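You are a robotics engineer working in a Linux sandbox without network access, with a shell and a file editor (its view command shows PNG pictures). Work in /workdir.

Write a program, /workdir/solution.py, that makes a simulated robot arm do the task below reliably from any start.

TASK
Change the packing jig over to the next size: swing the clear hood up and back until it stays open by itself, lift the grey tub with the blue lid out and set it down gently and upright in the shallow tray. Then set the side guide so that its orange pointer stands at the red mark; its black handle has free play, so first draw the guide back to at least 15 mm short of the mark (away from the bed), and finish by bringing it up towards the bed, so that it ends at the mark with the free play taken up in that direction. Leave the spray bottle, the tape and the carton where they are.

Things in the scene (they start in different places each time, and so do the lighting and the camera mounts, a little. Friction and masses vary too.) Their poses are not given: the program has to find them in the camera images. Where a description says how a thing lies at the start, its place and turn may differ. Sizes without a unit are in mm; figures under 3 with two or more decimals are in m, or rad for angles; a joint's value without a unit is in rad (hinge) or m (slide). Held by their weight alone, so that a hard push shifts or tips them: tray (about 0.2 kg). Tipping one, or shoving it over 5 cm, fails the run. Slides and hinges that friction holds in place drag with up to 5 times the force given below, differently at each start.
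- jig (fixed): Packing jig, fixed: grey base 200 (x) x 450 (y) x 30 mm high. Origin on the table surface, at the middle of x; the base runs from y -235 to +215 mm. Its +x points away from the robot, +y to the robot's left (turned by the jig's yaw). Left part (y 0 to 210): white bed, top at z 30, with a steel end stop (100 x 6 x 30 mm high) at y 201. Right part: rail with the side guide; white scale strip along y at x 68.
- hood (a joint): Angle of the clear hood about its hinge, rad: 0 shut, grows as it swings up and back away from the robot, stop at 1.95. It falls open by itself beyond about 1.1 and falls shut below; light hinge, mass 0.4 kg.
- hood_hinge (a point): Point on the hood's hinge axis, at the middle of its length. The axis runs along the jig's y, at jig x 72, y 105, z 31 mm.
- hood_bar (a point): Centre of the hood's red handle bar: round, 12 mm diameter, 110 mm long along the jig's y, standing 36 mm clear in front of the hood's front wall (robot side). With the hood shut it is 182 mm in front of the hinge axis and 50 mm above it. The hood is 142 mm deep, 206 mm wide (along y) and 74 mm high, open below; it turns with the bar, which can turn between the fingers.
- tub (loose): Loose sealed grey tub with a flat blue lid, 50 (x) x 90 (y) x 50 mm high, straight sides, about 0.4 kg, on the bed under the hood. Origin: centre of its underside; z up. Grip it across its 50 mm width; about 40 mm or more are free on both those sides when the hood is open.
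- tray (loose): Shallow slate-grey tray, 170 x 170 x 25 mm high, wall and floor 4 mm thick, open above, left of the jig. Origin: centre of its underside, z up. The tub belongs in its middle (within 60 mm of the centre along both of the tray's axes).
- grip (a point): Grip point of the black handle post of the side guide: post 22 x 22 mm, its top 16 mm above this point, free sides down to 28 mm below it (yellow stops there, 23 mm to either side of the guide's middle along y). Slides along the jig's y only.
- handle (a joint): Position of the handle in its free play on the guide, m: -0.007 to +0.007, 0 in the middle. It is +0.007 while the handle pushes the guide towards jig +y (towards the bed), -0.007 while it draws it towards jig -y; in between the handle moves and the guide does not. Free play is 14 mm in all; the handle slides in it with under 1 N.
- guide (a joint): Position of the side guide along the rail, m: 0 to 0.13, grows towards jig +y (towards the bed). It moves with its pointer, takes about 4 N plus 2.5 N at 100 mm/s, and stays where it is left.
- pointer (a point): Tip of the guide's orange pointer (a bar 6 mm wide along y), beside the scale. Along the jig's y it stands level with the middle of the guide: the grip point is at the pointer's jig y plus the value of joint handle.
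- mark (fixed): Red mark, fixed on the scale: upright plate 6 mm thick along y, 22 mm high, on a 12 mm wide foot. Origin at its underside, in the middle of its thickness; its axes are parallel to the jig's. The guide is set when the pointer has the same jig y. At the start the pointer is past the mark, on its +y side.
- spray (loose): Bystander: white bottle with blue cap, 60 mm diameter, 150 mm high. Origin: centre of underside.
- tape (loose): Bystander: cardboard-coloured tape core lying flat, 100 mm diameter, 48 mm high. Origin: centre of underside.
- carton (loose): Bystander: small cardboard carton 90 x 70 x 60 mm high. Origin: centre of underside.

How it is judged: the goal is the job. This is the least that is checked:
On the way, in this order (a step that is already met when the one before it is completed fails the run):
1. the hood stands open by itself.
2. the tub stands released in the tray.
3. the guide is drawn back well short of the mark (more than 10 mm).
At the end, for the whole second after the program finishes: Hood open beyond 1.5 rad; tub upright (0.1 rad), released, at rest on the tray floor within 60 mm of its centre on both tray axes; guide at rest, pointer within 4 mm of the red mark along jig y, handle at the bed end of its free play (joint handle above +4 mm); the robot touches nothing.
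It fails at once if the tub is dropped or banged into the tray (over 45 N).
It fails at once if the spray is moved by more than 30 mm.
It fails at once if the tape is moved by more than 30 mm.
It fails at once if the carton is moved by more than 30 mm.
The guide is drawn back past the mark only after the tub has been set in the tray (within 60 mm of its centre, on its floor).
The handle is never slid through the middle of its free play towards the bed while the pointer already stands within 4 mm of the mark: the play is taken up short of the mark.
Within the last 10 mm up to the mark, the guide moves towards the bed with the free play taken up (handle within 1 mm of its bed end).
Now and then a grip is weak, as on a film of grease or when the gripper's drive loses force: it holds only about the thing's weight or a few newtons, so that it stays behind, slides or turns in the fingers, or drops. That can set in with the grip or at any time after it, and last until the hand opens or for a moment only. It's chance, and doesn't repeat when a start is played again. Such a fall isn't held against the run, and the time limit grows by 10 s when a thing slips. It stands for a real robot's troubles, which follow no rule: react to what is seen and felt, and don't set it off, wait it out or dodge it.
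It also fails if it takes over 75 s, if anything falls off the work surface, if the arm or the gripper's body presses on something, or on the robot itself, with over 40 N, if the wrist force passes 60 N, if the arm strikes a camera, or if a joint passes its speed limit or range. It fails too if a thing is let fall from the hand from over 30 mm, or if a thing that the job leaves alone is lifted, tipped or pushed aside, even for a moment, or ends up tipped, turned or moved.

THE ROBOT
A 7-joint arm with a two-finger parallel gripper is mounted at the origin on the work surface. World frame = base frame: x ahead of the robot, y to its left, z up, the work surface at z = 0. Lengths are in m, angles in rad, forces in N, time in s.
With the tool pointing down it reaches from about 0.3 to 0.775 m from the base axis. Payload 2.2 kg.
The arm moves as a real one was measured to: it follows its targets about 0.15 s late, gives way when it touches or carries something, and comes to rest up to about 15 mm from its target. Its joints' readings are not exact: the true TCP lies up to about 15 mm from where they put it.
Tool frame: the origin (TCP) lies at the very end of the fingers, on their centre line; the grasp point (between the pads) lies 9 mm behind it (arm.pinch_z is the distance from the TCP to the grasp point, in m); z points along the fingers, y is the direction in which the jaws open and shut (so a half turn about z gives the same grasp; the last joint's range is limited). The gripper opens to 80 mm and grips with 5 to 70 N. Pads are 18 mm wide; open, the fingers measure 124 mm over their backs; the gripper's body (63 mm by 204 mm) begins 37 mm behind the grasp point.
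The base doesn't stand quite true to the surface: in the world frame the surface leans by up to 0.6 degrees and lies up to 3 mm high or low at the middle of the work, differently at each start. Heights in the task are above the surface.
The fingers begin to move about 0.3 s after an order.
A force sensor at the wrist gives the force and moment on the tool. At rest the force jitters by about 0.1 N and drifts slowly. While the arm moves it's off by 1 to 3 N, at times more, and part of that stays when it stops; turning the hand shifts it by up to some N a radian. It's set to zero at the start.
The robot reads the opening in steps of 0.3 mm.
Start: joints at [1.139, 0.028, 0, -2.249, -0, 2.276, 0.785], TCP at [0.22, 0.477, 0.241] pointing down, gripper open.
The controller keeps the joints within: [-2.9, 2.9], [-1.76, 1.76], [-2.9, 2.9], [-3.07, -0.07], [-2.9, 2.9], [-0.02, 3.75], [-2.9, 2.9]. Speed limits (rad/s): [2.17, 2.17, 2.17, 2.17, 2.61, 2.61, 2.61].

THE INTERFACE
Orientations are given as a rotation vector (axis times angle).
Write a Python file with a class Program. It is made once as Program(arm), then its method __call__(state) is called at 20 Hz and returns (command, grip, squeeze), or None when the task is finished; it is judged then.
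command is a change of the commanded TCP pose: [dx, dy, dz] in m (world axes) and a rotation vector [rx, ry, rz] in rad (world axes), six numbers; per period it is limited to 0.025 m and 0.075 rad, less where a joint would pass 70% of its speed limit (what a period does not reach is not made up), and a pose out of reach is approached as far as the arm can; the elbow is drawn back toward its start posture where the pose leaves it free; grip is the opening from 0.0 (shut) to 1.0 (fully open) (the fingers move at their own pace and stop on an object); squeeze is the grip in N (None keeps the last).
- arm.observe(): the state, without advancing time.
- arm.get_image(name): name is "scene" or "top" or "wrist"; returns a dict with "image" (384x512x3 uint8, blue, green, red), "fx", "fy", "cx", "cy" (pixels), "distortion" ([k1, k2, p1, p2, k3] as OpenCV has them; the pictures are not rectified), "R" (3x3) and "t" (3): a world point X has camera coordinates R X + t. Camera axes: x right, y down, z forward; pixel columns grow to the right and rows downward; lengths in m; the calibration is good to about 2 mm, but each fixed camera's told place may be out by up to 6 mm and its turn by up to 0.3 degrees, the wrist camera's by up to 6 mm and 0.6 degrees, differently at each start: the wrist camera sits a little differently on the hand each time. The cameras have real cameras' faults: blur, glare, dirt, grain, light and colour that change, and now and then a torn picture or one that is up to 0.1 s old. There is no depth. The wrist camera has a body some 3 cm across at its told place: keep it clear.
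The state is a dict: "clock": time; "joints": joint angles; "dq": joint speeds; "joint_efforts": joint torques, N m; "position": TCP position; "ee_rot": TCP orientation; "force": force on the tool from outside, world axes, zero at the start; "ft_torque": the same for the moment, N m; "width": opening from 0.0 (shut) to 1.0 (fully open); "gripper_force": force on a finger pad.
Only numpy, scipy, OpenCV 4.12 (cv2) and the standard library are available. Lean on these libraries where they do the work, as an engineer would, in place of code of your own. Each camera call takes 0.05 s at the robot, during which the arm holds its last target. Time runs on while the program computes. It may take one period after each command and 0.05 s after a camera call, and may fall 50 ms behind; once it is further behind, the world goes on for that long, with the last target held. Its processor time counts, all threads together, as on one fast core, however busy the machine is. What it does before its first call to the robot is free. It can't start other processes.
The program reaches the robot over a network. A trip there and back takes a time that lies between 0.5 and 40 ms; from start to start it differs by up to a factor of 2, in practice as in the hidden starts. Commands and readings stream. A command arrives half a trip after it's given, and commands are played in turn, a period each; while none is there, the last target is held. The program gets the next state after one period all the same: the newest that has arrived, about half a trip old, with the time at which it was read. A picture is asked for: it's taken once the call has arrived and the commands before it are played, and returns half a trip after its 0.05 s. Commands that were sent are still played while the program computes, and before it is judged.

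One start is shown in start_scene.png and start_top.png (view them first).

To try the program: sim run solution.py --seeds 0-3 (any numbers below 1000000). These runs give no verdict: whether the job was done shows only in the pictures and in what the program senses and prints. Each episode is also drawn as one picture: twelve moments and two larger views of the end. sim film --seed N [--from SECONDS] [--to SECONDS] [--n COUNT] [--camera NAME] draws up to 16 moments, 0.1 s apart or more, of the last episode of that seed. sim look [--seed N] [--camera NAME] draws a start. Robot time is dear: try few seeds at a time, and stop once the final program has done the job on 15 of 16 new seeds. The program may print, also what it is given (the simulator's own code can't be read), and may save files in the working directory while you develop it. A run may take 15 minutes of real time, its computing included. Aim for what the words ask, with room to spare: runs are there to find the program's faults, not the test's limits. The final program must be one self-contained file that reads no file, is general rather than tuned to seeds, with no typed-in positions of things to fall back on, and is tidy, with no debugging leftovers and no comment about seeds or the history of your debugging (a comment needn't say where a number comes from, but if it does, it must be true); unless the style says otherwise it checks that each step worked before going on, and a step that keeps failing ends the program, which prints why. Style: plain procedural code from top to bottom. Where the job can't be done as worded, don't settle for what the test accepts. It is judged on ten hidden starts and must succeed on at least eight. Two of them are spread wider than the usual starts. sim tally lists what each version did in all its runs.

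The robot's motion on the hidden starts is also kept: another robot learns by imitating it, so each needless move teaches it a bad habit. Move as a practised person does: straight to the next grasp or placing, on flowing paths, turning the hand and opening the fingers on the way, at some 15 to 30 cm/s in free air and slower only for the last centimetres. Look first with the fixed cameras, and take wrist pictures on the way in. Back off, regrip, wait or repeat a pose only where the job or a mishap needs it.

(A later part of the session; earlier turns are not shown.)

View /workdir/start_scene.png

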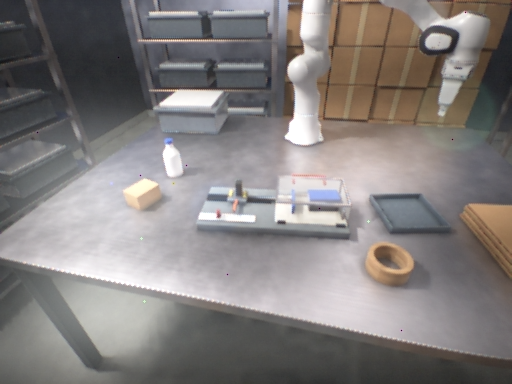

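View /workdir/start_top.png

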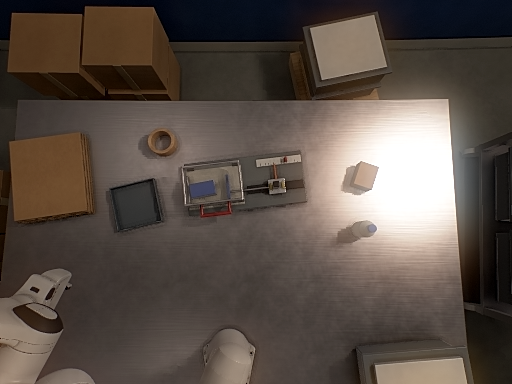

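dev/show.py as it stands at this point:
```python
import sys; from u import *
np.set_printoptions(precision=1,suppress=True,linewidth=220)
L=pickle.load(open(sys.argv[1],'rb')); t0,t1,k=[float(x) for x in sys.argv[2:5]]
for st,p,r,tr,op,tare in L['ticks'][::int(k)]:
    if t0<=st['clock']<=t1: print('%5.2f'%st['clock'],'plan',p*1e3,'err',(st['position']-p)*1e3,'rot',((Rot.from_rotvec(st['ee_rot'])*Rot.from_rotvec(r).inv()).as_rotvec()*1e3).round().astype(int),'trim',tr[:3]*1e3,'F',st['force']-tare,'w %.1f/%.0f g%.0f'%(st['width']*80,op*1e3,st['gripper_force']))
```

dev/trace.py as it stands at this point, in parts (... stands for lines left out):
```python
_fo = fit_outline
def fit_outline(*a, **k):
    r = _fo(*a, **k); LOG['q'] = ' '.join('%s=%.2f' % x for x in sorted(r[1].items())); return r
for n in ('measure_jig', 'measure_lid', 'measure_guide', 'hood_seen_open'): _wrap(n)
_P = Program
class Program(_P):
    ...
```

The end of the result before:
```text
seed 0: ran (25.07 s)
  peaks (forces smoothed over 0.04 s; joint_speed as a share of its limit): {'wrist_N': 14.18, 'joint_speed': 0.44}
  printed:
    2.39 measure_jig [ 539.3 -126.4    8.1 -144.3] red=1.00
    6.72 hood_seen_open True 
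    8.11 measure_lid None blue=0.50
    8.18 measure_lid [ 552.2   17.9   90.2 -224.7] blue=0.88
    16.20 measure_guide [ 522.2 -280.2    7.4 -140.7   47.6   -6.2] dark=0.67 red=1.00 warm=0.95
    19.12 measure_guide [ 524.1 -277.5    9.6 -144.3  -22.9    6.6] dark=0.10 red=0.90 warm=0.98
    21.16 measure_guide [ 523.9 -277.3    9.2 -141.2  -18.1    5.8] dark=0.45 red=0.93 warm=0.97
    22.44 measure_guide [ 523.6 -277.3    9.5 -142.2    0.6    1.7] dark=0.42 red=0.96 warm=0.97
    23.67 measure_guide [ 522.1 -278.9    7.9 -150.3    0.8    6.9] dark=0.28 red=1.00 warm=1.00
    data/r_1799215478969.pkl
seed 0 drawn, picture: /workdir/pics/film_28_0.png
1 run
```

View /workdir/pics/film_28_0.png

```bash
cd /workdir; python3 dev/show.py data/r_1799215478969.pkl 1.5 30 2
cat > dev/pics.py <<'E'
import sys; from u import *
from part1 import *
L=pickle.load(open(sys.argv[1],'rb')); ev={e[0]:e for e in L['events']}; ims=[]
for i,(t,c,p) in enumerate(L['pics']):
    if i==0: continue
    im=p['image'].copy(); e=ev.get(i)
    if e and e[1]=='measure_guide' and e[3] is not None:
        so=guide_solids(e[3]); W,N,C=outline_points(p,so)
        for u in project(p,W@np.vstack([s for _,s in so])): cv2.circle(im,tuple(np.rint(u).astype(int)),0,(0,255,0),-1)
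    cv2.putText(im,'%d %.2f'%(i,t),(5,20),0,.6,(0,255,0)); ims.append(im)
ims=ims[int(sys.argv[2]) if len(sys.argv)>2 else 0:][:16]
while len(ims)%4: ims.append(ims[0]*0)
cv2.imwrite('pics/p.png',np.vstack([np.hstack(ims[i:i+4]) for i in range(0,len(ims),4)]))
E
python3 dev/pics.py data/r_1799215478969.pkl
```

View /workdir/pics/p.png

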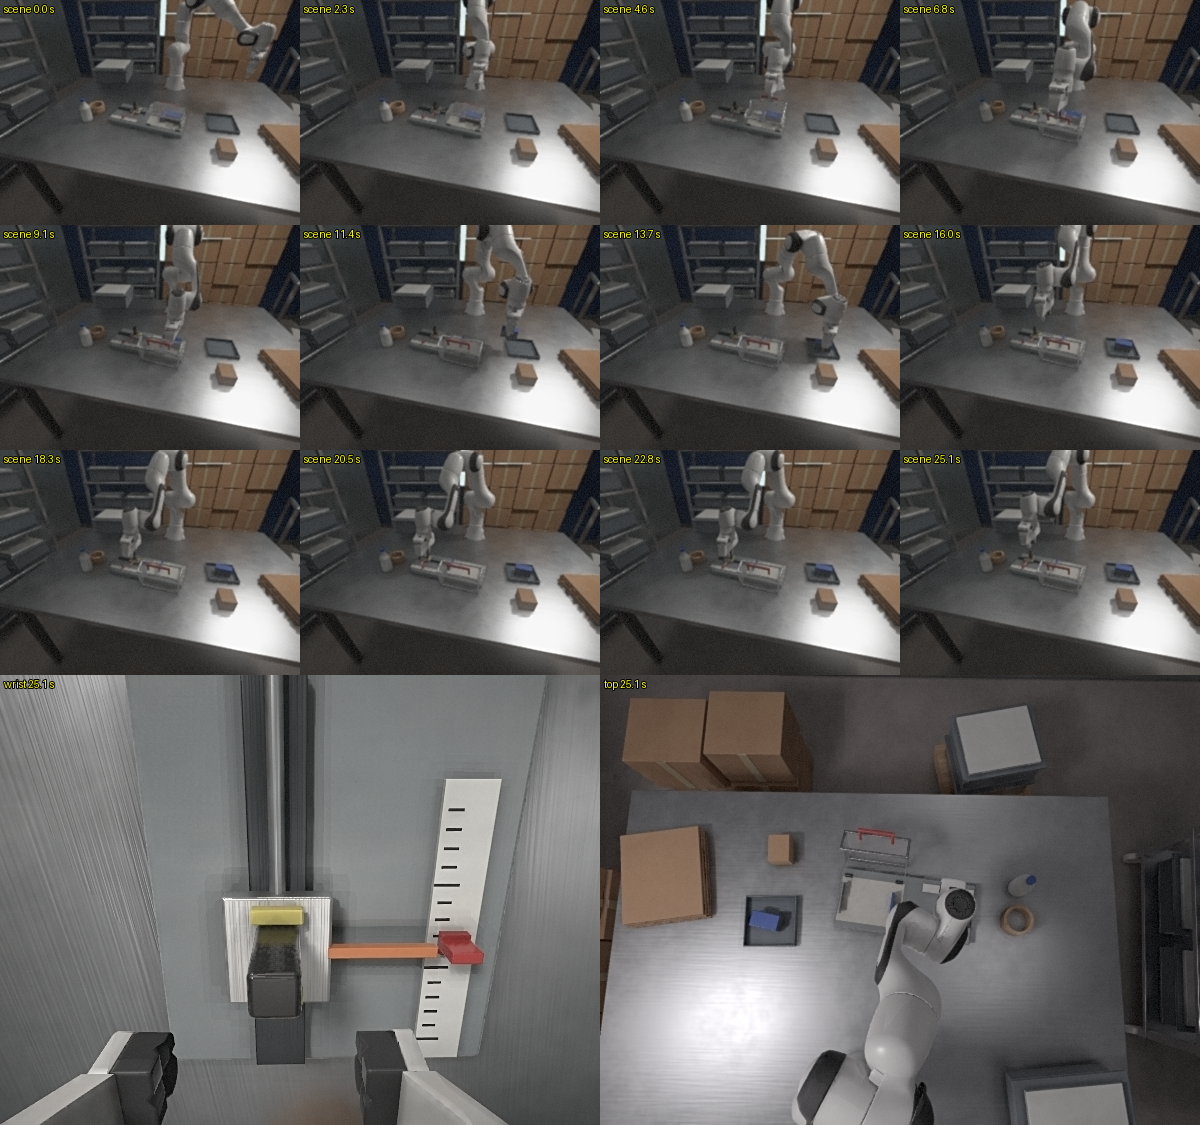

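```text
 1.54 plan [347.2 156.6 198.5] err [-21.   56.    7.6] rot [  1  88 -92] trim [-1.6 -2.   1.8] F [-0.5  1.1 -0.1] w 35.9/36 g0
 1.64 plan [357.8 131.4 193.6] err [-21.8  55.1   8.8] rot [  3  83 -88] trim [-1.7 -1.9  1.9] F [0.2 0.3 1.4] w 35.9/36 g0
 1.74 plan [368.5 106.3 188.2] err [-22.8  54.   10.5] rot [  4  75 -81] trim [-1.7 -1.7  1.9] F [-0.   0.5  0.1] w 35.9/36 g0
 1.84 plan [379.4  81.5 182.1] err [-24.   53.   12.7] rot [  5  65 -73] trim [-1.8 -1.5  2. ] F [ 0.4  0.3 -0.7] w 35.9/36 g0
 1.94 plan [390.5  57.  175. ] err [-26.2  51.9  16.7] rot [  6  51 -63] trim [-1.8 -1.3  1.9] F [ 0.9  0.  -0.4] w 35.9/36 g0
 2.04 plan [402.   33.2 166.4] err [-28.8  50.5  22.4] rot [  8  34 -51] trim [-1.7 -1.1  1.7] F [ 0.5  0.3 -0.1] w 35.9/36 g0
 2.14 plan [412.3  13.7 156.4] err [-30.6  45.8  27.8] rot [  9  17 -39] trim [-1.5 -0.9  1.5] F [-0.7  0.8  0.7] w 35.9/36 g0
 2.24 plan [419.9   2.2 146.1] err [-30.9  34.4  30.8] rot [ 15   9 -30] trim [-1.  -0.7  1.1] F [-0.3 -0.6  0.2] w 35.9/36 g0
 2.34 plan [424.1  -1.1 137.4] err [-26.5  17.2  31.2] rot [ 17   3 -23] trim [-0.2 -0.5  0.4] F [ 0.1 -0.3  0.2] w 35.9/36 g0
 2.52 plan [428.7  -2.7 128.7] err [-16.6   0.2  21.2] rot [ 8  0 -2] trim [ 2.4 -0.1 -2. ] F [-0.6 -0.9 -0.1] w 35.9/36 g0
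 2.62 plan [433.7  -4.2 118.2] err [-16.9   0.9  21.9] rot [3 4 9] trim [ 4.2  0.3 -3. ] F [-0.1 -0.3 -0.7] w 35.9/36 g0
 2.73 plan [438.3  -5.3 107.5] err [-16.8   2.3  25.8] rot [ 0  4 20] trim [ 5.   0.5 -3.2] F [-0.1  0.6 -0.7] w 35.9/36 g0
 2.83 plan [442.5  -6.1  96.9] err [-15.3   2.3  28.8] rot [-4  3 31] trim [ 5.7  0.5 -3.7] F [-0.4  0.4  0.4] w 35.9/36 g0
 2.92 plan [445.   -6.5  90.6] err [-12.4   1.4  25.2] rot [-7  4 37] trim [ 6.3  0.5 -4.4] F [0.6 0.3 0.1] w 35.9/36 g0
 3.02 plan [446.7  -6.8  86. ] err [-9.2 -0.3 18.1] rot [-6  6 33] trim [ 7.   0.7 -5.2] F [-0.3 -0.8  0.8] w 35.9/36 g0
 3.12 plan [448.3  -7.   81.7] err [-6.2 -1.5 11.2] rot [-4  7 23] trim [ 7.6  1.1 -5.5] F [-0.1  0.  -0.7] w 35.9/36 g0
 3.23 plan [448.6  -7.1  80.9] err [-2.4 -1.5  3.5] rot [-2  6 11] trim [ 7.7  1.5 -5. ] F [-0.2 -0.7 -0.2] w 35.9/0 g0
 3.33 plan [448.6  -7.1  80.9] err [ 1.  -0.5 -2.3] rot [1 5 0] trim [ 7.4  1.8 -4. ] F [ 0.4 -0.4 -0.6] w 35.9/0 g0
 3.42 plan [448.6  -7.1  80.9] err [ 3.3  0.3 -5.5] rot [ 2  4 -6] trim [ 6.6  1.7 -2.7] F [-0.2  0.1 -0.4] w 35.9/0 g0
 3.52 plan [448.6  -7.1  80.9] err [ 4.7  0.3 -5.9] rot [ 2  2 -8] trim [ 6.   1.6 -0.9] F [0.7 0.1 0.4] w 35.9/0 g0
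 3.62 plan [448.6  -7.1  80.9] err [ 6.1 -0.3 -5.4] rot [ 0  0 -8] trim [5.3 1.5 0.8] F [ 0.1 -0.3  0. ] w 32.8/0 g0
 3.73 plan [448.6  -7.1  80.9] err [ 7.3 -0.7 -5. ] rot [-2 -2 -7] trim [4.7 1.5 2.5] F [-0.1 -0.3  0.3] w 23.5/0 g0
 3.83 plan [448.6  -7.1  80.9] err [ 3.7 -0.  -6.5] rot [-1  3 -4] trim [3.9 1.5 4.3] F [-5.5 -0.1  0.7] w 14.0/0 g3
 3.92 plan [449.   -7.1  82.5] err [ 2.4  0.2 -7.8] rot [-1  3 -2] trim [3.6 1.4 5.8] F [-2.8 -0.2 -1.6] w 11.1/0 g25
 4.03 plan [450.7  -7.4  88.2] err [  1.1   0.5 -12.2] rot [-2  1 -1] trim [3.9 1.4 6.8] F [-1.6  0.1 -2.1] w 11.1/0 g25
 4.12 plan [455.2  -8.  100.9] err [ -2.8   1.1 -23. ] rot [-1 -3 -1] trim [4.1 1.4 7.4] F [-2.2 -1.6 -2.6] w 11.1/0 g25
 4.22 plan [463.1  -9.2 118.3] err [ -9.5   2.2 -36.8] rot [ 1 -9  1] trim [4.  1.4 7.8] F [-5.1 -2.2 -1.8] w 11.1/0 g25
 4.33 plan [473.1 -10.6 135.2] err [-17.3   3.4 -46.8] rot [ 3 -9  0] trim [3.9 1.2 8.4] F [-6.2 -3.3 -2.3] w 11.1/0 g25
 4.42 plan [484.7 -12.3 151. ] err [-24.    4.1 -49.5] rot [ 6 -7 -3] trim [3.5 1.1 9.3] F [-10.1  -2.6  -0.9] w 11.1/0 g25
 4.53 plan [497.8 -14.2 165.5] err [-27.2   4.3 -43. ] rot [  8 -13  -4] trim [3.6 1.1 9.9] F [-3.3  0.1 -3.2] w 11.1/0 g25
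 4.62 plan [512.4 -16.3 178.6] err [-25.6   3.8 -30.9] rot [  6 -27  -2] trim [4.2 1.  9.3] F [ 9.7 -2.  -9.7] w 11.1/0 g25
 4.72 plan [528.2 -18.6 190. ] err [-25.1   3.6 -23.5] rot [  1 -31  -2] trim [4.5 1.  8. ] F [ 6.6 -1.8 -7.8] w 11.1/0 g25
 4.83 plan [545.2 -21.1 199.7] err [-29.8   4.2 -21.8] rot [ -1 -23  -2] trim [4.3 1.  7.2] F [ 3.5 -1.5 -7.8] w 11.1/0 g25
 4.92 plan [563.  -23.7 207.5] err [-35.8   4.9 -20.1] rot [ -2 -15  -2] trim [4.9 0.9 5.9] F [  6.1  -1.2 -11.5] w 11.1/0 g25
 5.03 plan [581.6 -26.4 213.5] err [-40.7   5.6 -17. ] rot [-2 -9 -2] trim [5.4 0.8 4.7] F [  5.3  -1.1 -12.1] w 11.1/0 g25
 5.12 plan [600.6 -29.2 217.5] err [-44.3   6.1 -12.7] rot [-3 -6 -2] trim [5.8 0.8 3.9] F [ 1.2 -0.7 -9.8] w 11.1/0 g25
 5.22 plan [620.  -32.  219.4] err [-46.9   6.4  -7.5] rot [-3 -4 -2] trim [6.2 0.7 3.2] F [ 2.2 -1.3 -7.6] w 11.1/0 g25
 5.33 plan [639.5 -34.8 219.3] err [-48.5   6.7  -1.9] rot [-3 -3 -1] trim [6.5 0.7 2.9] F [-0.5 -0.3 -5.5] w 11.1/0 g25
 5.42 plan [658.8 -37.6 217.1] err [-49.2   6.9   4. ] rot [-3 -3 -1] trim [6.8 0.6 2.8] F [-1.   0.1 -3.6] w 11.1/0 g25
 5.53 plan [677.9 -40.4 212.9] err [-49.    7.    9.9] rot [-4 -4 -1] trim [7.2 0.6 2.8] F [-0.7 -0.2 -1.3] w 11.1/0 g25
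 5.62 plan [696.3 -43.1 206.8] err [-48.    7.   15.8] rot [-4 -5 -1] trim [7.5 0.5 2.8] F [-1.   0.4 -0.7] w 11.1/0 g25
 5.72 plan [710.6 -45.1 200.5] err [-42.8   6.4  19.7] rot [-5 -5 -1] trim [7.9 0.5 2.7] F [ 0.  -0.4  1.5] w 11.1/0 g25
 5.83 plan [718.6 -46.3 196.3] err [-31.9   5.1  18.8] rot [-5 -5 -1] trim [8.4 0.4 2.6] F [ 0.3 -0.3  1.2] w 11.1/0 g25
 5.92 plan [723.7 -47.  193.3] err [-19.5   3.5  14.7] rot [-5 -5 -1] trim [9.1 0.3 2.3] F [1.8 0.4 2.1] w 11.1/0 g25
 6.03 plan [728.2 -47.7 190.6] err [-10.    2.3  10.5] rot [-5 -6 -1] trim [9.4 0.3 2.1] F [1.7 0.7 1.4] w 11.1/0 g25
 6.12 plan [730.6 -48.  189. ] err [-3.5  1.5  6.7] rot [-5 -5 -1] trim [8.9 0.3 2.4] F [1.2 0.6 0.2] w 11.1/0 g25
 6.22 plan [730.6 -48.  189. ] err [2.  0.8 3.1] rot [-5 -2 -1] trim [8.9 0.3 2.4] F [ 0.7 -0.2  0.1] w 11.1/36 g25
 6.33 plan [730.6 -48.  189. ] err [5.2 0.4 1.1] rot [-3  0 -1] trim [8.9 0.3 2.4] F [0.5 0.2 0.2] w 11.1/36 g25
 6.42 plan [730.6 -48.  189. ] err [6.4 0.3 0.2] rot [-2  2 -1] trim [8.9 0.3 2.4] F [ 0.4  0.3 -0.8] w 11.1/36 g25
 6.53 plan [730.6 -48.  189. ] err [6.6 0.2 0.1] rot [-1  3 -1] trim [8.9 0.3 2.4] F [ 1. -0. -1.] w 11.4/36 g3
 6.62 plan [730.6 -48.  189. ] err [ 7.5 -0.2  1.4] rot [ 0  1 -1] trim [8.9 0.3 2.4] F [ 0.2 -0.2  0.9] w 18.8/36 g0
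 6.72 plan [730.2 -48.  190. ] err [ 8.3 -0.6  1. ] rot [ 1 -1 -2] trim [7.9 0.4 2.2] F [ 0.4 -0.2  0.7] w 28.3/36 g0
 6.91 plan [727.7 -47.5 195.8] err [10.8 -0.7 -4.9] rot [ 2 -2 -2] trim [5.8 0.5 1.7] F [0.1 0.1 0.5] w 35.9/36 g0
 7.01 plan [720.6 -45.7 206.8] err [ 18.   -2.5 -15.9] rot [ 2 -8 -2] trim [4.1 0.5 1.3] F [ 0.2 -0.1  0.5] w 35.9/36 g0
 7.11 plan [706.2 -41.1 219.5] err [ 32.5  -6.9 -27.8] rot [ -1 -28  -1] trim [2.8 0.5 1.4] F [ 0.1  0.1 -0.3] w 35.9/36 g0
 7.21 plan [683.8 -33.  229.6] err [ 54.6 -14.1 -31.9] rot [ -5 -67  -1] trim [1.7 0.6 1.8] F [ 0.8 -0.3 -0.4] w 35.9/36 g0
 7.31 plan [658.8 -23.4 234.6] err [ 73.  -20.6 -25.4] rot [  -8 -107    1] trim [0.7 0.6 2.2] F [ 1.8 -0.5  0.1] w 35.9/80 g0
 7.41 plan [633.6 -13.4 236. ] err [ 81.6 -23.9 -13.7] rot [  -7 -132    6] trim [-0.3  0.7  2.4] F [1.  0.1 1.3] w 35.9/80 g0
 7.51 plan [608.5  -3.3 233.6] err [ 81.  -23.7  -1.2] rot [  -5 -138   17] trim [-1.3  0.7  2.5] F [ 0.5 -0.2  1.1] w 35.9/80 g0
 7.61 plan [585.    6.1 224.3] err [ 74.6 -21.5  12.5] rot [  -3 -129   28] trim [-2.2  0.7  2.4] F [ 0.2 -0.2  0.7] w 36.3/80 g0
 7.71 plan [567.7  13.1 207.9] err [ 62.1 -17.5  27.8] rot [   0 -105   33] trim [-2.8  0.6  2.4] F [-0.1  0.9  1.5] w 43.6/80 g0
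 7.81 plan [557.1  17.4 185.3] err [ 45.  -12.2  43.2] rot [  3 -72  35] trim [-3.4  0.5  2.3] F [0.6 0.8 1.4] w 53.1/80 g0
 7.91 plan [553.3  18.9 165.7] err [25.2 -6.5 48.3] rot [  5 -31  37] trim [-3.7  0.5  2.3] F [-0.4  1.7  2.9] w 63.3/80 g0
 8.01 plan [552.5  19.2 152.4] err [ 5.8 -2.8 41.3] rot [ 5 16 38] trim [-3.8  0.4  2.2] F [-1.1 -0.4 -0. ] w 73.1/80 g0
 8.11 plan [552.4  19.1 144. ] err [-5.4 -1.5 30.1] rot [ 5 37 39] trim [-2.6  0.7  2. ] F [-0.8 -0.1  0.7] w 79.2/80 g0
 8.37 plan [552.3  18.7 131.7] err [-6.5 -1.4 14.5] rot [ 4 32 42] trim [-0.9  1.2  2.3] F [ 0.2 -0.5 -0.5] w 80.1/80 g0
 8.47 plan [552.3  18.4 118.5] err [-5.4 -1.1 27.7] rot [ 5 28 57] trim [-0.   1.5  2.5] F [ 0.1 -0.2  1.2] w 80.1/80 g0
 8.57 plan [552.2  18.2 105.2] err [-4.2 -0.8 37.3] rot [ 5 22 68] trim [0.5 1.6 1.9] F [ 0.8 -0.5  1.5] w 80.1/80 g0
 8.67 plan [552.2  18.   92. ] err [-4.3 -0.7 38.8] rot [ 4 20 71] trim [1.  1.8 0.9] F [ 0.4 -0.9  0.6] w 80.1/80 g0
 8.77 plan [552.2  17.9  80.5] err [-4.5 -0.7 34.2] rot [ 4 20 63] trim [1.6 1.9 0.1] F [ 1.3 -0.2  0.4] w 80.1/80 g0
 8.87 plan [552.2  17.9  74.2] err [-4.5 -0.6 23.9] rot [ 3 19 47] trim [ 2.2  2.  -0.2] F [-0.2 -0.2 -0.5] w 80.1/80 g0
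 8.97 plan [552.2  17.9  68.5] err [-4.8 -0.5 15.1] rot [ 2 17 32] trim [ 3.   2.1 -0.3] F [-0.1 -1.1  0.6] w 80.1/80 g0
 9.07 plan [552.2  17.9  65.4] err [-4.7 -0.5  8.4] rot [ 2 15 24] trim [4.  2.2 0. ] F [-0.3 -0.6 -0. ] w 80.1/80 g0
 9.17 plan [552.2  17.9  65.4] err [-3.5 -0.5  3.4] rot [ 2 11 18] trim [5.  2.3 0.4] F [ 0.4 -0.3  0.2] w 80.1/0 g0
 9.27 plan [552.2  17.9  65.4] err [-2.  -0.4  0.9] rot [ 2  8 14] trim [5.6 2.4 0.4] F [ 0.5 -0.2  0.3] w 80.1/0 g0
 9.37 plan [552.2  17.9  65.4] err [-0.5 -0.2  0.6] rot [ 2  5 10] trim [5.7 2.5 0.3] F [0. 0. 0.] w 80.1/0 g0
 9.47 plan [552.2  17.9  65.4] err [0.7 0.1 1.3] rot [2 3 7] trim [ 5.7  2.5 -0. ] F [-0.1 -0.3  0.4] w 79.5/0 g0
 9.57 plan [552.2  17.9  65.4] err [1.1 0.2 1.6] rot [2 2 4] trim [ 5.7  2.4 -0.4] F [-0.1 -0.1  0.3] w 72.5/0 g0
 9.67 plan [552.2  17.9  65.4] err [1.1 0.2 1.6] rot [2 2 2] trim [ 5.7  2.3 -0.9] F [-0.3 -0.2  0.3] w 62.6/0 g0
 9.77 plan [552.2  17.9  65.4] err [1.1 0.3 1.4] rot [2 2 1] trim [ 5.6  2.1 -1.2] F [-0.3 -0.1  0.3] w 52.8/0 g0
 9.87 plan [552.2  17.9  66.3] err [1.1 0.3 0.3] rot [2 2 0] trim [ 5.5  2.  -1.5] F [-2.8 -0.8  3.2] w 49.3/0 g45
 9.97 plan [552.2  17.9  73. ] err [ 1.1  0.3 -6.4] rot [2 2 0] trim [ 5.2  1.9 -1.9] F [-2.8 -0.7  3.1] w 49.3/0 g45
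10.07 plan [552.2  17.9  86.5] err [  1.1   0.3 -19.9] rot [2 2 0] trim [ 5.   1.9 -2.1] F [-2.8 -0.7  3.3] w 49.3/0 g45
10.17 plan [552.2  17.9 103.8] err [  1.3   0.3 -37. ] rot [2 1 0] trim [ 4.8  1.8 -1.8] F [-0.5  0.1 -4.1] w 49.3/0 g45
10.27 plan [552.   18.6 115.1] err [  4.   -0.3 -45.2] rot [ 2 -5 -2] trim [ 4.5  1.8 -0.9] F [-1.3 -0.2 -5.8] w 49.3/0 g45
10.37 plan [549.9  27.9 123.6] err [ 11.6  -9.3 -42. ] rot [  3 -24  -2] trim [3.6 1.7 1.1] F [ 0.5 -0.8 -5.3] w 49.3/0 g45
10.47 plan [545.7  46.2 129.7] err [ 18.5 -27.2 -31.3] rot [  4 -33  -3] trim [2.1 1.6 3.1] F [ 0.8 -0.2 -3.5] w 49.3/0 g45
10.57 plan [540.5  68.8 133.5] err [ 23.2 -45.3 -19.6] rot [  5 -30  -5] trim [1.  1.6 3.8] F [ 0.6 -2.7 -2.5] w 49.3/0 g45
10.67 plan [535.3  91.7 135.8] err [ 24.3 -52.5 -11.2] rot [  9 -23  -4] trim [0.2 1.7 4.1] F [ 1.3 -3.  -1.4] w 49.3/0 g45
10.77 plan [530.  114.7 137.1] err [ 22.1 -49.6  -7.3] rot [ 13 -15  -3] trim [-0.3  1.6  4.2] F [-0.8 -1.4 -2.4] w 49.3/0 g45
10.87 plan [524.8 137.7 137.8] err [ 19.1 -44.4  -6. ] rot [17 -8 -1] trim [-0.8  1.2  4.4] F [-1.2 -0.3 -3.6] w 49.3/0 g45
10.97 plan [519.5 160.7 138.1] err [ 17.  -42.6  -5.4] rot [17 -3  0] trim [-1.   0.7  4.6] F [ 0.   0.7 -3.9] w 49.3/0 g45
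11.07 plan [514.3 183.7 138. ] err [ 16.2 -43.8  -4.7] rot [15 -1  0] trim [-1.3  0.1  4.9] F [ 0.6 -0.1 -4.1] w 49.3/0 g45
11.17 plan [509.  206.7 137.5] err [ 15.1 -45.6  -3.8] rot [14  0 -1] trim [-1.5 -0.3  5.1] F [-1.   0.2 -3.9] w 49.3/0 g45
11.27 plan [503.7 229.7 136.5] err [ 13.2 -46.6  -2.6] rot [12  0 -1] trim [-1.5 -0.6  5.3] F [-0.2 -0.3 -3.1] w 49.3/0 g45
11.37 plan [498.5 252.6 134.6] err [ 10.4 -47.3  -0.3] rot [11  0  0] trim [-1.5 -0.9  5.5] F [-0.4 -0.6 -4. ] w 49.3/0 g45
11.47 plan [493.3 275.4 131.4] err [  7.8 -48.1   4.5] rot [10 -2  0] trim [-1.3 -1.2  5.6] F [-0.3 -0.5 -4.8] w 49.3/0 g45
11.57 plan [488.3 297.3 126. ] err [  5.7 -48.4  11.6] rot [ 9 -3  0] trim [-1.  -1.4  5.5] F [-0.8  0.  -3.2] w 49.3/0 g45
11.67 plan [484.8 312.6 117.9] err [  2.9 -42.2  19.2] rot [ 8 -4  0] trim [-0.6 -1.5  5.3] F [-0.3 -0.8 -2.3] w 49.3/0 g45
11.77 plan [483.6 317.7 107.7] err [ -1.6 -26.2  25.5] rot [ 7 -3  0] trim [-0.  -1.6  4.9] F [-0.5 -0.3 -2.6] w 49.3/0 g45
11.87 plan [483.6 317.7  92.5] err [-6.5 -8.7 32.9] rot [ 3  2 -1] trim [ 1.  -1.6  4.3] F [-1.5  1.2 -2.9] w 49.3/0 g45
11.97 plan [483.6 317.7  75.5] err [-9.5  0.2 38.9] rot [-4 13 -1] trim [ 2.  -1.7  3.8] F [-0.6  1.7 -3.5] w 49.3/0 g45
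12.07 plan [483.6 317.7  65.2] err [-9.6 -1.1 35.4] rot [-14  27  -3] trim [ 2.9 -1.6  3.6] F [-0.3  0.6 -3.1] w 49.3/0 g45
12.17 plan [483.6 317.7  59.1] err [-7.1 -5.6 24.7] rot [-20  32  -8] trim [ 3.9 -1.   3.1] F [ 0.1 -0.7 -4.3] w 49.3/0 g45
12.27 plan [483.6 317.7  53.2] err [-5.1 -7.3 14.8] rot [-19  32 -11] trim [5.  0.3 2.8] F [-0.2 -0.2 -4.9] w 49.3/0 g45
12.37 plan [483.6 317.7  47.4] err [-3.6 -5.8 10.2] rot [-16  29  -9] trim [5.8 1.6 3.4] F [-0.1  0.1 -5. ] w 49.3/0 g45
12.47 plan [483.6 317.7  44.1] err [-2.2 -3.1  8.3] rot [-12  23  -7] trim [6.4 2.4 4. ] F [-0.4  0.7 -3.7] w 49.3/0 g45
12.57 plan [483.6 317.7  41.6] err [-1.2 -1.   7.4] rot [-9 17 -4] trim [6.7 2.8 4.2] F [-0.1  0.9 -3.6] w 49.3/0 g45
12.67 plan [483.6 317.7  39.2] err [-0.5  0.   6.9] rot [-8 13 -3] trim [6.9 2.8 4. ] F [-0.5 -0.1 -3.8] w 49.3/0 g45
12.77 plan [483.6 317.7  36.7] err [0.  0.3 6.9] rot [-7  9 -2] trim [6.9 2.7 3.7] F [-0.3  0.1 -3.5] w 49.3/0 g45
12.87 plan [483.6 317.7  41.1] err [0.5 0.5 2. ] rot [-6  6 -2] trim [6.8 2.7 3.4] F [-1.5 -0.7  0.2] w 49.3/80 g45
12.97 plan [483.6 317.7  41.1] err [0.9 0.6 1.8] rot [-7  4 -1] trim [6.8 2.7 3.4] F [-2.4 -1.5  1.9] w 49.3/80 g45
13.07 plan [483.6 317.7  41.1] err [1.3 0.9 2. ] rot [-6  2 -1] trim [6.8 2.7 3.4] F [-0.6 -0.  -2.2] w 49.3/80 g45
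13.17 plan [483.6 317.7  41.1] err [1.7 0.9 2. ] rot [-6  0 -1] trim [6.8 2.7 3.4] F [-0.9 -0.1 -1.9] w 49.3/80 g45
13.27 plan [483.6 317.7  41.1] err [2.4 1.1 2.2] rot [-5 -3 -1] trim [6.8 2.7 3.4] F [-0.4  0.3  0.1] w 52.8/80 g0
13.37 plan [483.6 317.7  42. ] err [3.4 1.3 1.8] rot [-4 -6 -1] trim [6.4 2.6 3.1] F [-0.2  0.   0.3] w 61.7/80 g0
13.55 plan [483.6 317.7  48.9] err [ 3.8  1.1 -5. ] rot [-4 -8 -1] trim [5.4 2.3 2.4] F [-0.4  0.   0.3] w 78.2/80 g0
13.65 plan [483.6 317.7  62.6] err [  3.7   1.2 -18.7] rot [-4 -8 -1] trim [4.6 2.  1.8] F [-0.4 -0.   0.1] w 79.8/80 g0
13.75 plan [483.6 317.7  83.3] err [  4.4   1.9 -38.3] rot [ -3 -10  -2] trim [4.  1.8 1.8] F [-0.5  0.  -0.5] w 79.8/80 g0
13.85 plan [483.6 317.7 107.4] err [  7.3   3.7 -55.7] rot [  3 -20  -3] trim [3.6 1.6 2.2] F [-1.  -0.2 -1. ] w 80.1/80 g0
13.95 plan [483.6 317.  125.4] err [ 12.2   7.1 -57.7] rot [ 11 -36  -5] trim [2.9 1.2 2.6] F [-1.1 -0.2 -0.7] w 80.1/80 g0
14.05 plan [483.8 307.6 140. ] err [ 14.9  17.5 -47.9] rot [ 12 -42 -10] trim [1.9 0.7 3.3] F [-0.3  0.7 -0.2] w 80.1/80 g0
14.15 plan [484.1 287.  152.4] err [ 14.8  37.4 -33.7] rot [  8 -41 -19] trim [0.6 0.1 3.6] F [-0.1  1.8  1.2] w 80.1/80 g0
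14.25 plan [484.6 260.6 161. ] err [ 12.1  58.6 -22.1] rot [  1 -34 -26] trim [-0.2 -0.3  3.4] F [-0.   1.5  1.2] w 80.1/80 g0
14.35 plan [485.  233.5 166.7] err [ 10.1  69.4 -15.7] rot [ -7 -25 -29] trim [-0.7 -0.7  3.3] F [-0.5  2.2  0.9] w 80.1/80 g0
14.45 plan [485.5 206.  170.6] err [ 11.   68.7 -12.5] rot [-14 -16 -32] trim [-1.2 -1.   3.3] F [-0.3  1.2 -0. ] w 80.1/80 g0
14.55 plan [486.  178.4 173.4] err [ 12.3  63.7 -10.1] rot [-16  -8 -34] trim [-1.8 -1.1  3.4] F [ 0.9 -0.2  0.1] w 80.1/80 g0
14.65 plan [486.4 150.7 175.4] err [11.9 60.7 -8. ] rot [-16  -3 -34] trim [-2.3 -1.   3.5] F [-0.3 -0.8  0.8] w 80.1/80 g0
14.75 plan [486.9 122.9 176.8] err [ 9.9 60.2 -5.9] rot [-16   2 -32] trim [-2.8 -0.9  3.6] F [-0.3 -0.3  0.6] w 80.1/80 g0
14.85 plan [487.3  95.2 177.6] err [ 7.6 60.4 -4.1] rot [-16   6 -29] trim [-3.1 -0.7  3.6] F [-0.9  0.4 -0.3] w 80.1/80 g0
14.95 plan [487.8  67.4 178. ] err [ 5.8 59.9 -2.5] rot [-15   9 -27] trim [-3.4 -0.6  3.7] F [-0.7 -0.3  0.2] w 80.1/80 g0
15.05 plan [488.3  39.7 178.1] err [ 4.2 59.  -1.1] rot [-14  13 -25] trim [-3.7 -0.4  3.7] F [-0.8 -0.5  1. ] w 80.1/80 g0
15.15 plan [488.7  11.9 178. ] err [ 2.7 58.3 -0. ] rot [-13  16 -23] trim [-3.8 -0.2  3.7] F [-1.   0.9  0.2] w 80.1/80 g0
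15.25 plan [489.2 -15.9 177.6] err [ 1.2 58.   0.9] rot [-11  18 -21] trim [-4.   0.1  3.7] F [0.  0.6 0. ] w 80.1/80 g0
15.35 plan [489.7 -43.6 176.9] err [-0.2 58.   1.9] rot [ -9  20 -18] trim [-4.   0.3  3.6] F [ 0.2 -0.5 -0.5] w 80.1/80 g0
15.45 plan [490.1 -71.3 175.9] err [-1.5 58.1  3. ] rot [ -7  20 -16] trim [-4.   0.5  3.6] F [0.4 0.7 1. ] w 80.1/80 g0
15.55 plan [490.6 -99.1 174.4] err [-3.5 58.3  4.6] rot [ -4  21 -13] trim [-3.9  0.8  3.5] F [-0.3 -0.8 -0.3] w 80.1/80 g0
15.65 plan [ 491.1 -126.8  172.3] err [-6.9 59.   6.8] rot [  0  20 -11] trim [-3.7  1.   3.4] F [ 0.8 -1.2 -0. ] w 80.1/80 g0
15.75 plan [ 491.5 -154.4  169.3] err [-10.7  60.2  10.1] rot [ 4 16 -8] trim [-3.4  1.1  3.3] F [ 0.7 -0.3  0.2] w 80.1/80 g0
15.85 plan [ 492.  -181.7  164.8] err [-13.1  61.3  14.8] rot [ 7 10 -5] trim [-2.9  1.2  3. ] F [0.  0.3 0.2] w 80.1/80 g0
15.95 plan [ 492.4 -205.   158.5] err [-13.9  58.3  19.8] rot [ 9  5 -2] trim [-2.4  1.3  2.7] F [-0.2  0.5  0.4] w 80.1/80 g0
16.05 plan [ 492.6 -220.1  150.3] err [-13.9  47.1  24.4] rot [9 2 0] trim [-1.7  1.2  2.3] F [ 0.1 -0.9  0.7] w 80.1/80 g0
16.15 plan [ 492.7 -224.7  141.3] err [-13.5  27.3  27.2] rot [9 1 0] trim [-0.7  1.2  1.6] F [ 0.4 -0.8  0.1] w 80.1/80 g0
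16.32 plan [ 493.9 -228.   131.8] err [-12.9   4.3  19.9] rot [7 7 2] trim [1.5 1.6 1. ] F [ 0.1 -1.9  0.2] w 80.1/50 g0
16.43 plan [ 495.  -231.   120.3] err [-11.3   5.8  22.1] rot [ 6 11  3] trim [3.3 1.8 0.6] F [-0.9 -1.3 -0.2] w 80.1/50 g0
16.52 plan [ 495.7 -233.   108.6] err [-8.1  9.9 27.7] rot [ 5 10  6] trim [4.2 1.4 0.6] F [0.  0.8 0.9] w 80.1/50 g0
16.62 plan [ 496.1 -234.2   97. ] err [-5.8 10.4 31.1] rot [5 8 5] trim [4.8 0.7 0.1] F [0.1 0.5 0.4] w 79.5/50 g0
16.73 plan [ 496.3 -234.6   90. ] err [-5.   7.6 26.8] rot [4 7 5] trim [ 5.4 -0.1 -0.6] F [-0.1  0.8  0.4] w 72.5/50 g0
16.82 plan [ 496.3 -234.8   84. ] err [-4.5  4.4 19.7] rot [3 7 4] trim [ 6.1 -0.8 -1.2] F [0.1 0.3 0.8] w 62.6/50 g0
16.93 plan [ 496.3 -234.8   80.6] err [-3.3  2.4 11.5] rot [2 8 4] trim [ 6.8 -1.3 -1.5] F [ 0.1 -0.4 -0.6] w 53.1/50 g0
17.02 plan [ 496.3 -234.8   80.6] err [-1.5  1.3  3.6] rot [1 7 4] trim [ 7.3 -1.7 -1.2] F [-0.3 -0.   0.4] w 50.2/0 g0
17.12 plan [ 496.3 -234.8   80.6] err [ 0.3  0.8 -1. ] rot [1 5 4] trim [ 7.3 -1.9 -0.8] F [-0.3  0.2  0.3] w 49.9/0 g0
17.23 plan [ 496.3 -234.8   80.6] err [ 1.7  0.2 -2.1] rot [2 3 3] trim [ 7.2 -2.  -0.2] F [0. 0. 0.] w 49.9/0 g0
17.32 plan [ 496.3 -234.8   80.6] err [ 2.9 -0.5 -1.4] rot [ 3 -1  2] trim [ 7.2 -2.   0.2] F [-0.2  0.1  0.5] w 49.6/0 g0
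17.43 plan [ 496.3 -234.8   80.6] err [ 3.4 -0.8 -1.1] rot [ 5 -2  1] trim [ 7.2 -1.9  0.5] F [-0.2  0.   0.4] w 42.3/0 g0
17.52 plan [ 496.3 -234.8   80.6] err [ 3.5 -0.7 -1.2] rot [ 7 -3  0] trim [ 7.2 -1.9  0.8] F [-0.2  0.1  0.3] w 32.8/0 g0
17.62 plan [ 496.3 -234.8   80.6] err [ 1.6 -0.6 -1.5] rot [10 -1 -2] trim [ 6.5 -1.7  1.1] F [-13.7   3.3  10. ] w 22.9/0 g7
17.73 plan [ 496.2 -235.7   80.6] err [ 0.8 -0.3 -1.5] rot [11 -2 -4] trim [ 6.4 -1.5  1.4] F [-5.3  0.5  4.5] w 21.3/0 g70
17.82 plan [ 495.6 -240.    80.6] err [ 1.4  4.1 -1.5] rot [11 -2 -3] trim [ 6.  -1.5  1.6] F [-5.2  0.4  3.7] w 21.3/0 g70
17.93 plan [ 494.5 -247.8   80.6] err [ 2.5 11.8 -1.5] rot [11 -2 -1] trim [ 5.8 -1.5  1.7] F [-4.1  1.4  3. ] w 21.3/0 g70
18.02 plan [ 493.2 -256.7   80.6] err [ 3.6 20.  -1.5] rot [12 -2 -1] trim [ 5.8 -1.4  1.7] F [-2.2  3.5  1.1] w 21.3/0 g70
18.12 plan [ 492.  -265.6   80.6] err [ 4.8 28.5 -1.5] rot [14 -3 -2] trim [ 5.6 -1.4  1.8] F [-2.8 10.7  3.7] w 21.3/0 g70
18.23 plan [ 490.7 -274.6   80.6] err [ 5.7 35.1 -1.3] rot [15 -4 -4] trim [ 5.6 -1.4  1.7] F [ 2.1 10.6 -4.1] w 21.3/0 g70
18.32 plan [ 489.4 -283.5   80.6] err [ 6.1 37.9 -1.4] rot [14 -6 -4] trim [ 5.6 -1.4  1.6] F [ 2.3 12.2 -2.6] w 21.3/0 g70
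18.43 plan [ 488.2 -292.4   80.6] err [ 6.2 37.9 -1.4] rot [11 -9 -4] trim [ 5.6 -1.4  1.6] F [ 1.6 12.2 -2.2] w 21.3/0 g70
18.52 plan [ 486.9 -301.3   80.6] err [ 6.1 37.1 -1.4] rot [  8 -11  -4] trim [ 5.6 -1.4  1.6] F [ 1.7 11.6 -2.1] w 21.3/0 g70
18.62 plan [ 485.7 -309.9   80.6] err [ 6.1 36.4 -1.3] rot [  4 -13  -4] trim [ 5.6 -1.4  1.6] F [ 1.  12.6 -1.9] w 21.3/0 g70
18.73 plan [ 484.9 -315.3   80.6] err [ 5.6 32.8 -1.3] rot [  1 -14  -4] trim [ 5.6 -1.4  1.6] F [ 1.6 11.8 -1.4] w 21.3/0 g70
18.82 plan [ 484.5 -318.4   80.6] err [ 4.9 27.6 -1.3] rot [ -1 -13  -4] trim [ 5.6 -1.4  1.6] F [ 1.3 12.4 -1.3] w 21.3/0 g70
18.93 plan [ 484.3 -320.    80.6] err [ 4.1 22.  -1.3] rot [ -1 -11  -3] trim [ 5.6 -1.4  1.6] F [ 1.3 10.6 -0.9] w 21.3/0 g70
19.02 plan [ 484.2 -320.4   80.6] err [ 3.5 17.6 -1.3] rot [-1 -9 -3] trim [ 5.6 -1.4  1.6] F [ 0.2  9.9 -0.7] w 21.3/0 g70
19.12 plan [ 484.3 -319.6   80.6] err [ 3.1 14.2 -1.3] rot [-1 -8 -3] trim [ 5.6 -1.4  1.6] F [-0.3  9.5 -0.3] w 21.3/0 g70
19.31 plan [ 484.9 -315.4   80.6] err [ 2.3  9.  -1.3] rot [-1 -6 -1] trim [ 5.6 -1.4  1.6] F [-0.5  9.7 -0.6] w 21.3/0 g70
19.41 plan [ 485.7 -310.4   80.6] err [ 1.6  4.2 -1.4] rot [-1 -6  1] trim [ 5.6 -1.4  1.6] F [-1.3  8.5  0.2] w 21.3/0 g70
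19.51 plan [ 486.4 -305.5   80.6] err [ 1.  -0.6 -1.4] rot [-2 -5  4] trim [ 5.5 -1.4  1.6] F [-2.5  5.8  0.7] w 21.3/0 g70
19.61 plan [ 487.1 -300.5   80.6] err [ 0.4 -5.4 -1.4] rot [-3 -4  7] trim [ 5.3 -1.4  1.6] F [-3.8  3.4  0.9] w 21.3/0 g70
19.71 plan [ 487.8 -295.6   80.6] err [ -0.3 -10.2  -1.4] rot [-5 -3  9] trim [ 5.  -1.3  1.6] F [-5.3  0.5  1.5] w 21.3/0 g70
19.81 plan [ 488.5 -290.6   80.6] err [ -0.8 -14.3  -1.5] rot [-6  0  8] trim [ 4.4 -1.3  1.8] F [-8.2  0.4  5.8] w 21.3/0 g70
19.91 plan [ 489.1 -286.5   80.6] err [ -1.  -15.5  -1.5] rot [-4  2  7] trim [ 3.7 -1.2  2.2] F [-8.7  0.1  5.9] w 21.3/0 g70
20.01 plan [ 489.5 -284.    80.6] err [ -0.8 -13.   -1.5] rot [-2  3  7] trim [ 3.1 -1.1  2.5] F [-7.5  0.5  4.5] w 21.3/0 g70
20.11 plan [ 489.7 -282.9   80.6] err [-0.3 -9.  -1.6] rot [1 4 7] trim [ 2.6 -1.   2.7] F [-6.  -0.1  3.4] w 21.3/0 g70
20.21 plan [ 489.9 -281.4   80.6] err [ -0.6 -10.   -1.5] rot [0 5 5] trim [ 2.6 -1.   2.7] F [-2.  -4.8 -1.9] w 21.3/0 g70
20.31 plan [ 490.1 -279.8   80.6] err [ -0.8 -11.6  -1.5] rot [-1  6  5] trim [ 2.6 -1.   2.7] F [-2.3 -5.3 -1.6] w 21.3/0 g70
20.41 plan [ 490.3 -278.4   80.6] err [ -1.  -12.9  -1.5] rot [-2  6  5] trim [ 2.6 -1.   2.7] F [-2.8 -6.4 -1.5] w 21.3/0 g70
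20.51 plan [ 490.5 -277.    80.6] err [ -1.2 -14.3  -1.5] rot [-3  7  4] trim [ 2.6 -1.   2.7] F [-3.2 -7.4 -1.5] w 21.3/0 g70
20.61 plan [ 490.7 -275.5   80.6] err [ -1.4 -15.7  -1.5] rot [-4  7  4] trim [ 2.6 -1.   2.7] F [-3.6 -8.3 -1.2] w 21.3/0 g70
20.71 plan [ 490.9 -274.1   80.6] err [ -1.5 -17.   -1.6] rot [-4  8  4] trim [ 2.6 -1.   2.7] F [-4.  -8.9 -0.9] w 21.3/0 g70
20.81 plan [ 491.1 -272.8   80.6] err [ -1.7 -17.9  -1.6] rot [-4  8  3] trim [ 2.5 -1.   2.7] F [-5.1 -9.1  0.6] w 21.3/0 g70
20.91 plan [ 491.3 -271.8   80.6] err [ -1.7 -17.9  -1.6] rot [-4  9  3] trim [ 2.3 -1.   2.7] F [-5.1 -9.2  0.4] w 21.3/0 g70
21.01 plan [ 491.4 -271.3   80.6] err [ -1.6 -17.1  -1.6] rot [-3  8  3] trim [ 2.2 -0.9  2.7] F [-5.2 -9.   0.6] w 21.3/0 g70
21.11 plan [ 491.4 -271.    80.6] err [ -1.4 -16.   -1.6] rot [-3  7  3] trim [ 2.1 -0.9  2.7] F [-4.4 -9.   0.7] w 21.3/0 g70
21.29 plan [ 491.7 -269.2   80.6] err [ -1.5 -16.4  -1.6] rot [-3  5  3] trim [ 2.  -0.9  2.7] F [-4.2 -8.6  0.4] w 21.3/0 g70
21.39 plan [ 491.9 -267.2   80.6] err [ -1.8 -18.   -1.6] rot [-3  5  3] trim [ 2.  -0.9  2.7] F [-4.4 -8.9  0.8] w 21.3/0 g70
21.49 plan [ 492.2 -265.2   80.6] err [ -1.9 -19.2  -1.6] rot [-2  5  3] trim [ 1.9 -0.9  2.7] F [-4.7 -9.2  0.7] w 21.3/0 g70
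21.59 plan [ 492.5 -263.3   80.6] err [ -2.  -19.6  -1.6] rot [-2  4  2] trim [ 1.8 -0.9  2.7] F [-4.5 -9.3  0.6] w 21.3/0 g70
21.69 plan [ 492.8 -261.3   80.6] err [ -2.  -19.5  -1.6] rot [-1  3  2] trim [ 1.7 -0.9  2.7] F [-4.5 -9.2  0.8] w 21.3/0 g70
21.79 plan [ 493.1 -259.3   80.6] err [ -2.  -19.4  -1.6] rot [-1  3  2] trim [ 1.6 -0.9  2.7] F [-4.2 -8.9  0.8] w 21.3/0 g70
21.89 plan [ 493.3 -257.3   80.6] err [ -2.  -19.4  -1.7] rot [0 2 2] trim [ 1.6 -0.9  2.7] F [-4.1 -9.5  0.7] w 21.3/0 g70
21.99 plan [ 493.6 -255.4   80.6] err [ -2.1 -19.5  -1.7] rot [0 1 2] trim [ 1.6 -0.9  2.7] F [-4.1 -9.4  0.9] w 21.3/0 g70
22.09 plan [ 493.8 -254.1   80.6] err [ -2.  -18.9  -1.7] rot [1 1 2] trim [ 1.6 -0.8  2.7] F [-3.9 -9.5  0.8] w 21.3/0 g70
22.19 plan [ 493.9 -253.3   80.6] err [ -1.8 -17.8  -1.7] rot [1 1 2] trim [ 1.6 -0.8  2.7] F [-3.8 -9.1  0.4] w 21.3/0 g70
22.29 plan [ 494.  -252.9   80.6] err [ -1.7 -16.6  -1.7] rot [1 0 2] trim [ 1.6 -0.8  2.7] F [-3.8 -9.1  0.4] w 21.3/0 g70
22.39 plan [ 494.  -252.8   80.6] err [ -1.6 -15.7  -1.7] rot [1 0 1] trim [ 1.6 -0.8  2.7] F [-3.7 -8.8  0.3] w 21.3/0 g70
22.57 plan [ 494.  -252.8   80.6] err [ -1.5 -14.9  -1.7] rot [1 0 1] trim [ 1.6 -0.8  2.7] F [-3.5 -8.9  0.5] w 21.3/50 g70
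22.67 plan [ 494.  -252.8   80.6] err [ -1.4 -14.7  -1.7] rot [1 0 1] trim [ 1.6 -0.8  2.7] F [-3.6 -8.9  0.4] w 21.3/50 g70
22.77 plan [ 494.  -252.8   80.6] err [ -1.4 -14.7  -1.7] rot [1 0 1] trim [ 1.6 -0.8  2.7] F [-3.5 -8.9  0.5] w 21.3/50 g70
22.87 plan [ 494.  -252.8   80.6] err [ -1.5 -14.7  -1.7] rot [1 0 1] trim [ 1.6 -0.8  2.7] F [-3.1 -4.9  1.6] w 21.9/50 g5
22.97 plan [ 494.  -252.8   80.6] err [ 1.5 -7.6 -1.9] rot [ 6 -1  9] trim [ 1.6 -0.8  2.7] F [-0.9  0.5  0.2] w 28.9/50 g0
23.07 plan [ 494.  -252.8   83.9] err [ 4.4 -1.  -5.3] rot [10 -3 14] trim [ 0.6 -0.3  3.2] F [-0.   1.2  1.1] w 38.8/50 g0
23.17 plan [ 494.  -252.8   93.9] err [  4.5  -0.5 -15.1] rot [10 -3 14] trim [-0.5 -0.2  3.6] F [-0.3  0.1  0.4] w 47.7/50 g0
23.27 plan [ 494.  -252.8  110.4] err [  4.6  -0.6 -30.3] rot [ 9 -5 12] trim [-1.3 -0.1  4. ] F [-0.4  0.2 -0.1] w 49.6/50 g0
23.37 plan [ 494.  -252.8  129.9] err [  6.2  -1.4 -43.8] rot [  5 -13  10] trim [-1.9  0.   4.4] F [ 0.   0.7 -0.3] w 49.9/50 g0
23.47 plan [ 494.  -252.8  143.2] err [  9.3  -3.  -43.8] rot [ -4 -29   8] trim [-2.6  0.2  4.8] F [-0.3 -0.7 -0.8] w 49.9/50 g0
23.57 plan [ 494.  -252.8  149.8] err [ 10.8  -3.8 -30.5] rot [ -8 -36   6] trim [-3.7  0.6  5.4] F [1.  0.2 0.2] w 49.9/50 g0
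23.67 plan [ 494.  -252.8  150.6] err [  9.7  -3.2 -10.6] rot [ -8 -35   4] trim [-4.5  0.9  5.6] F [-1.5  0.5  1.2] w 49.9/50 g0
```

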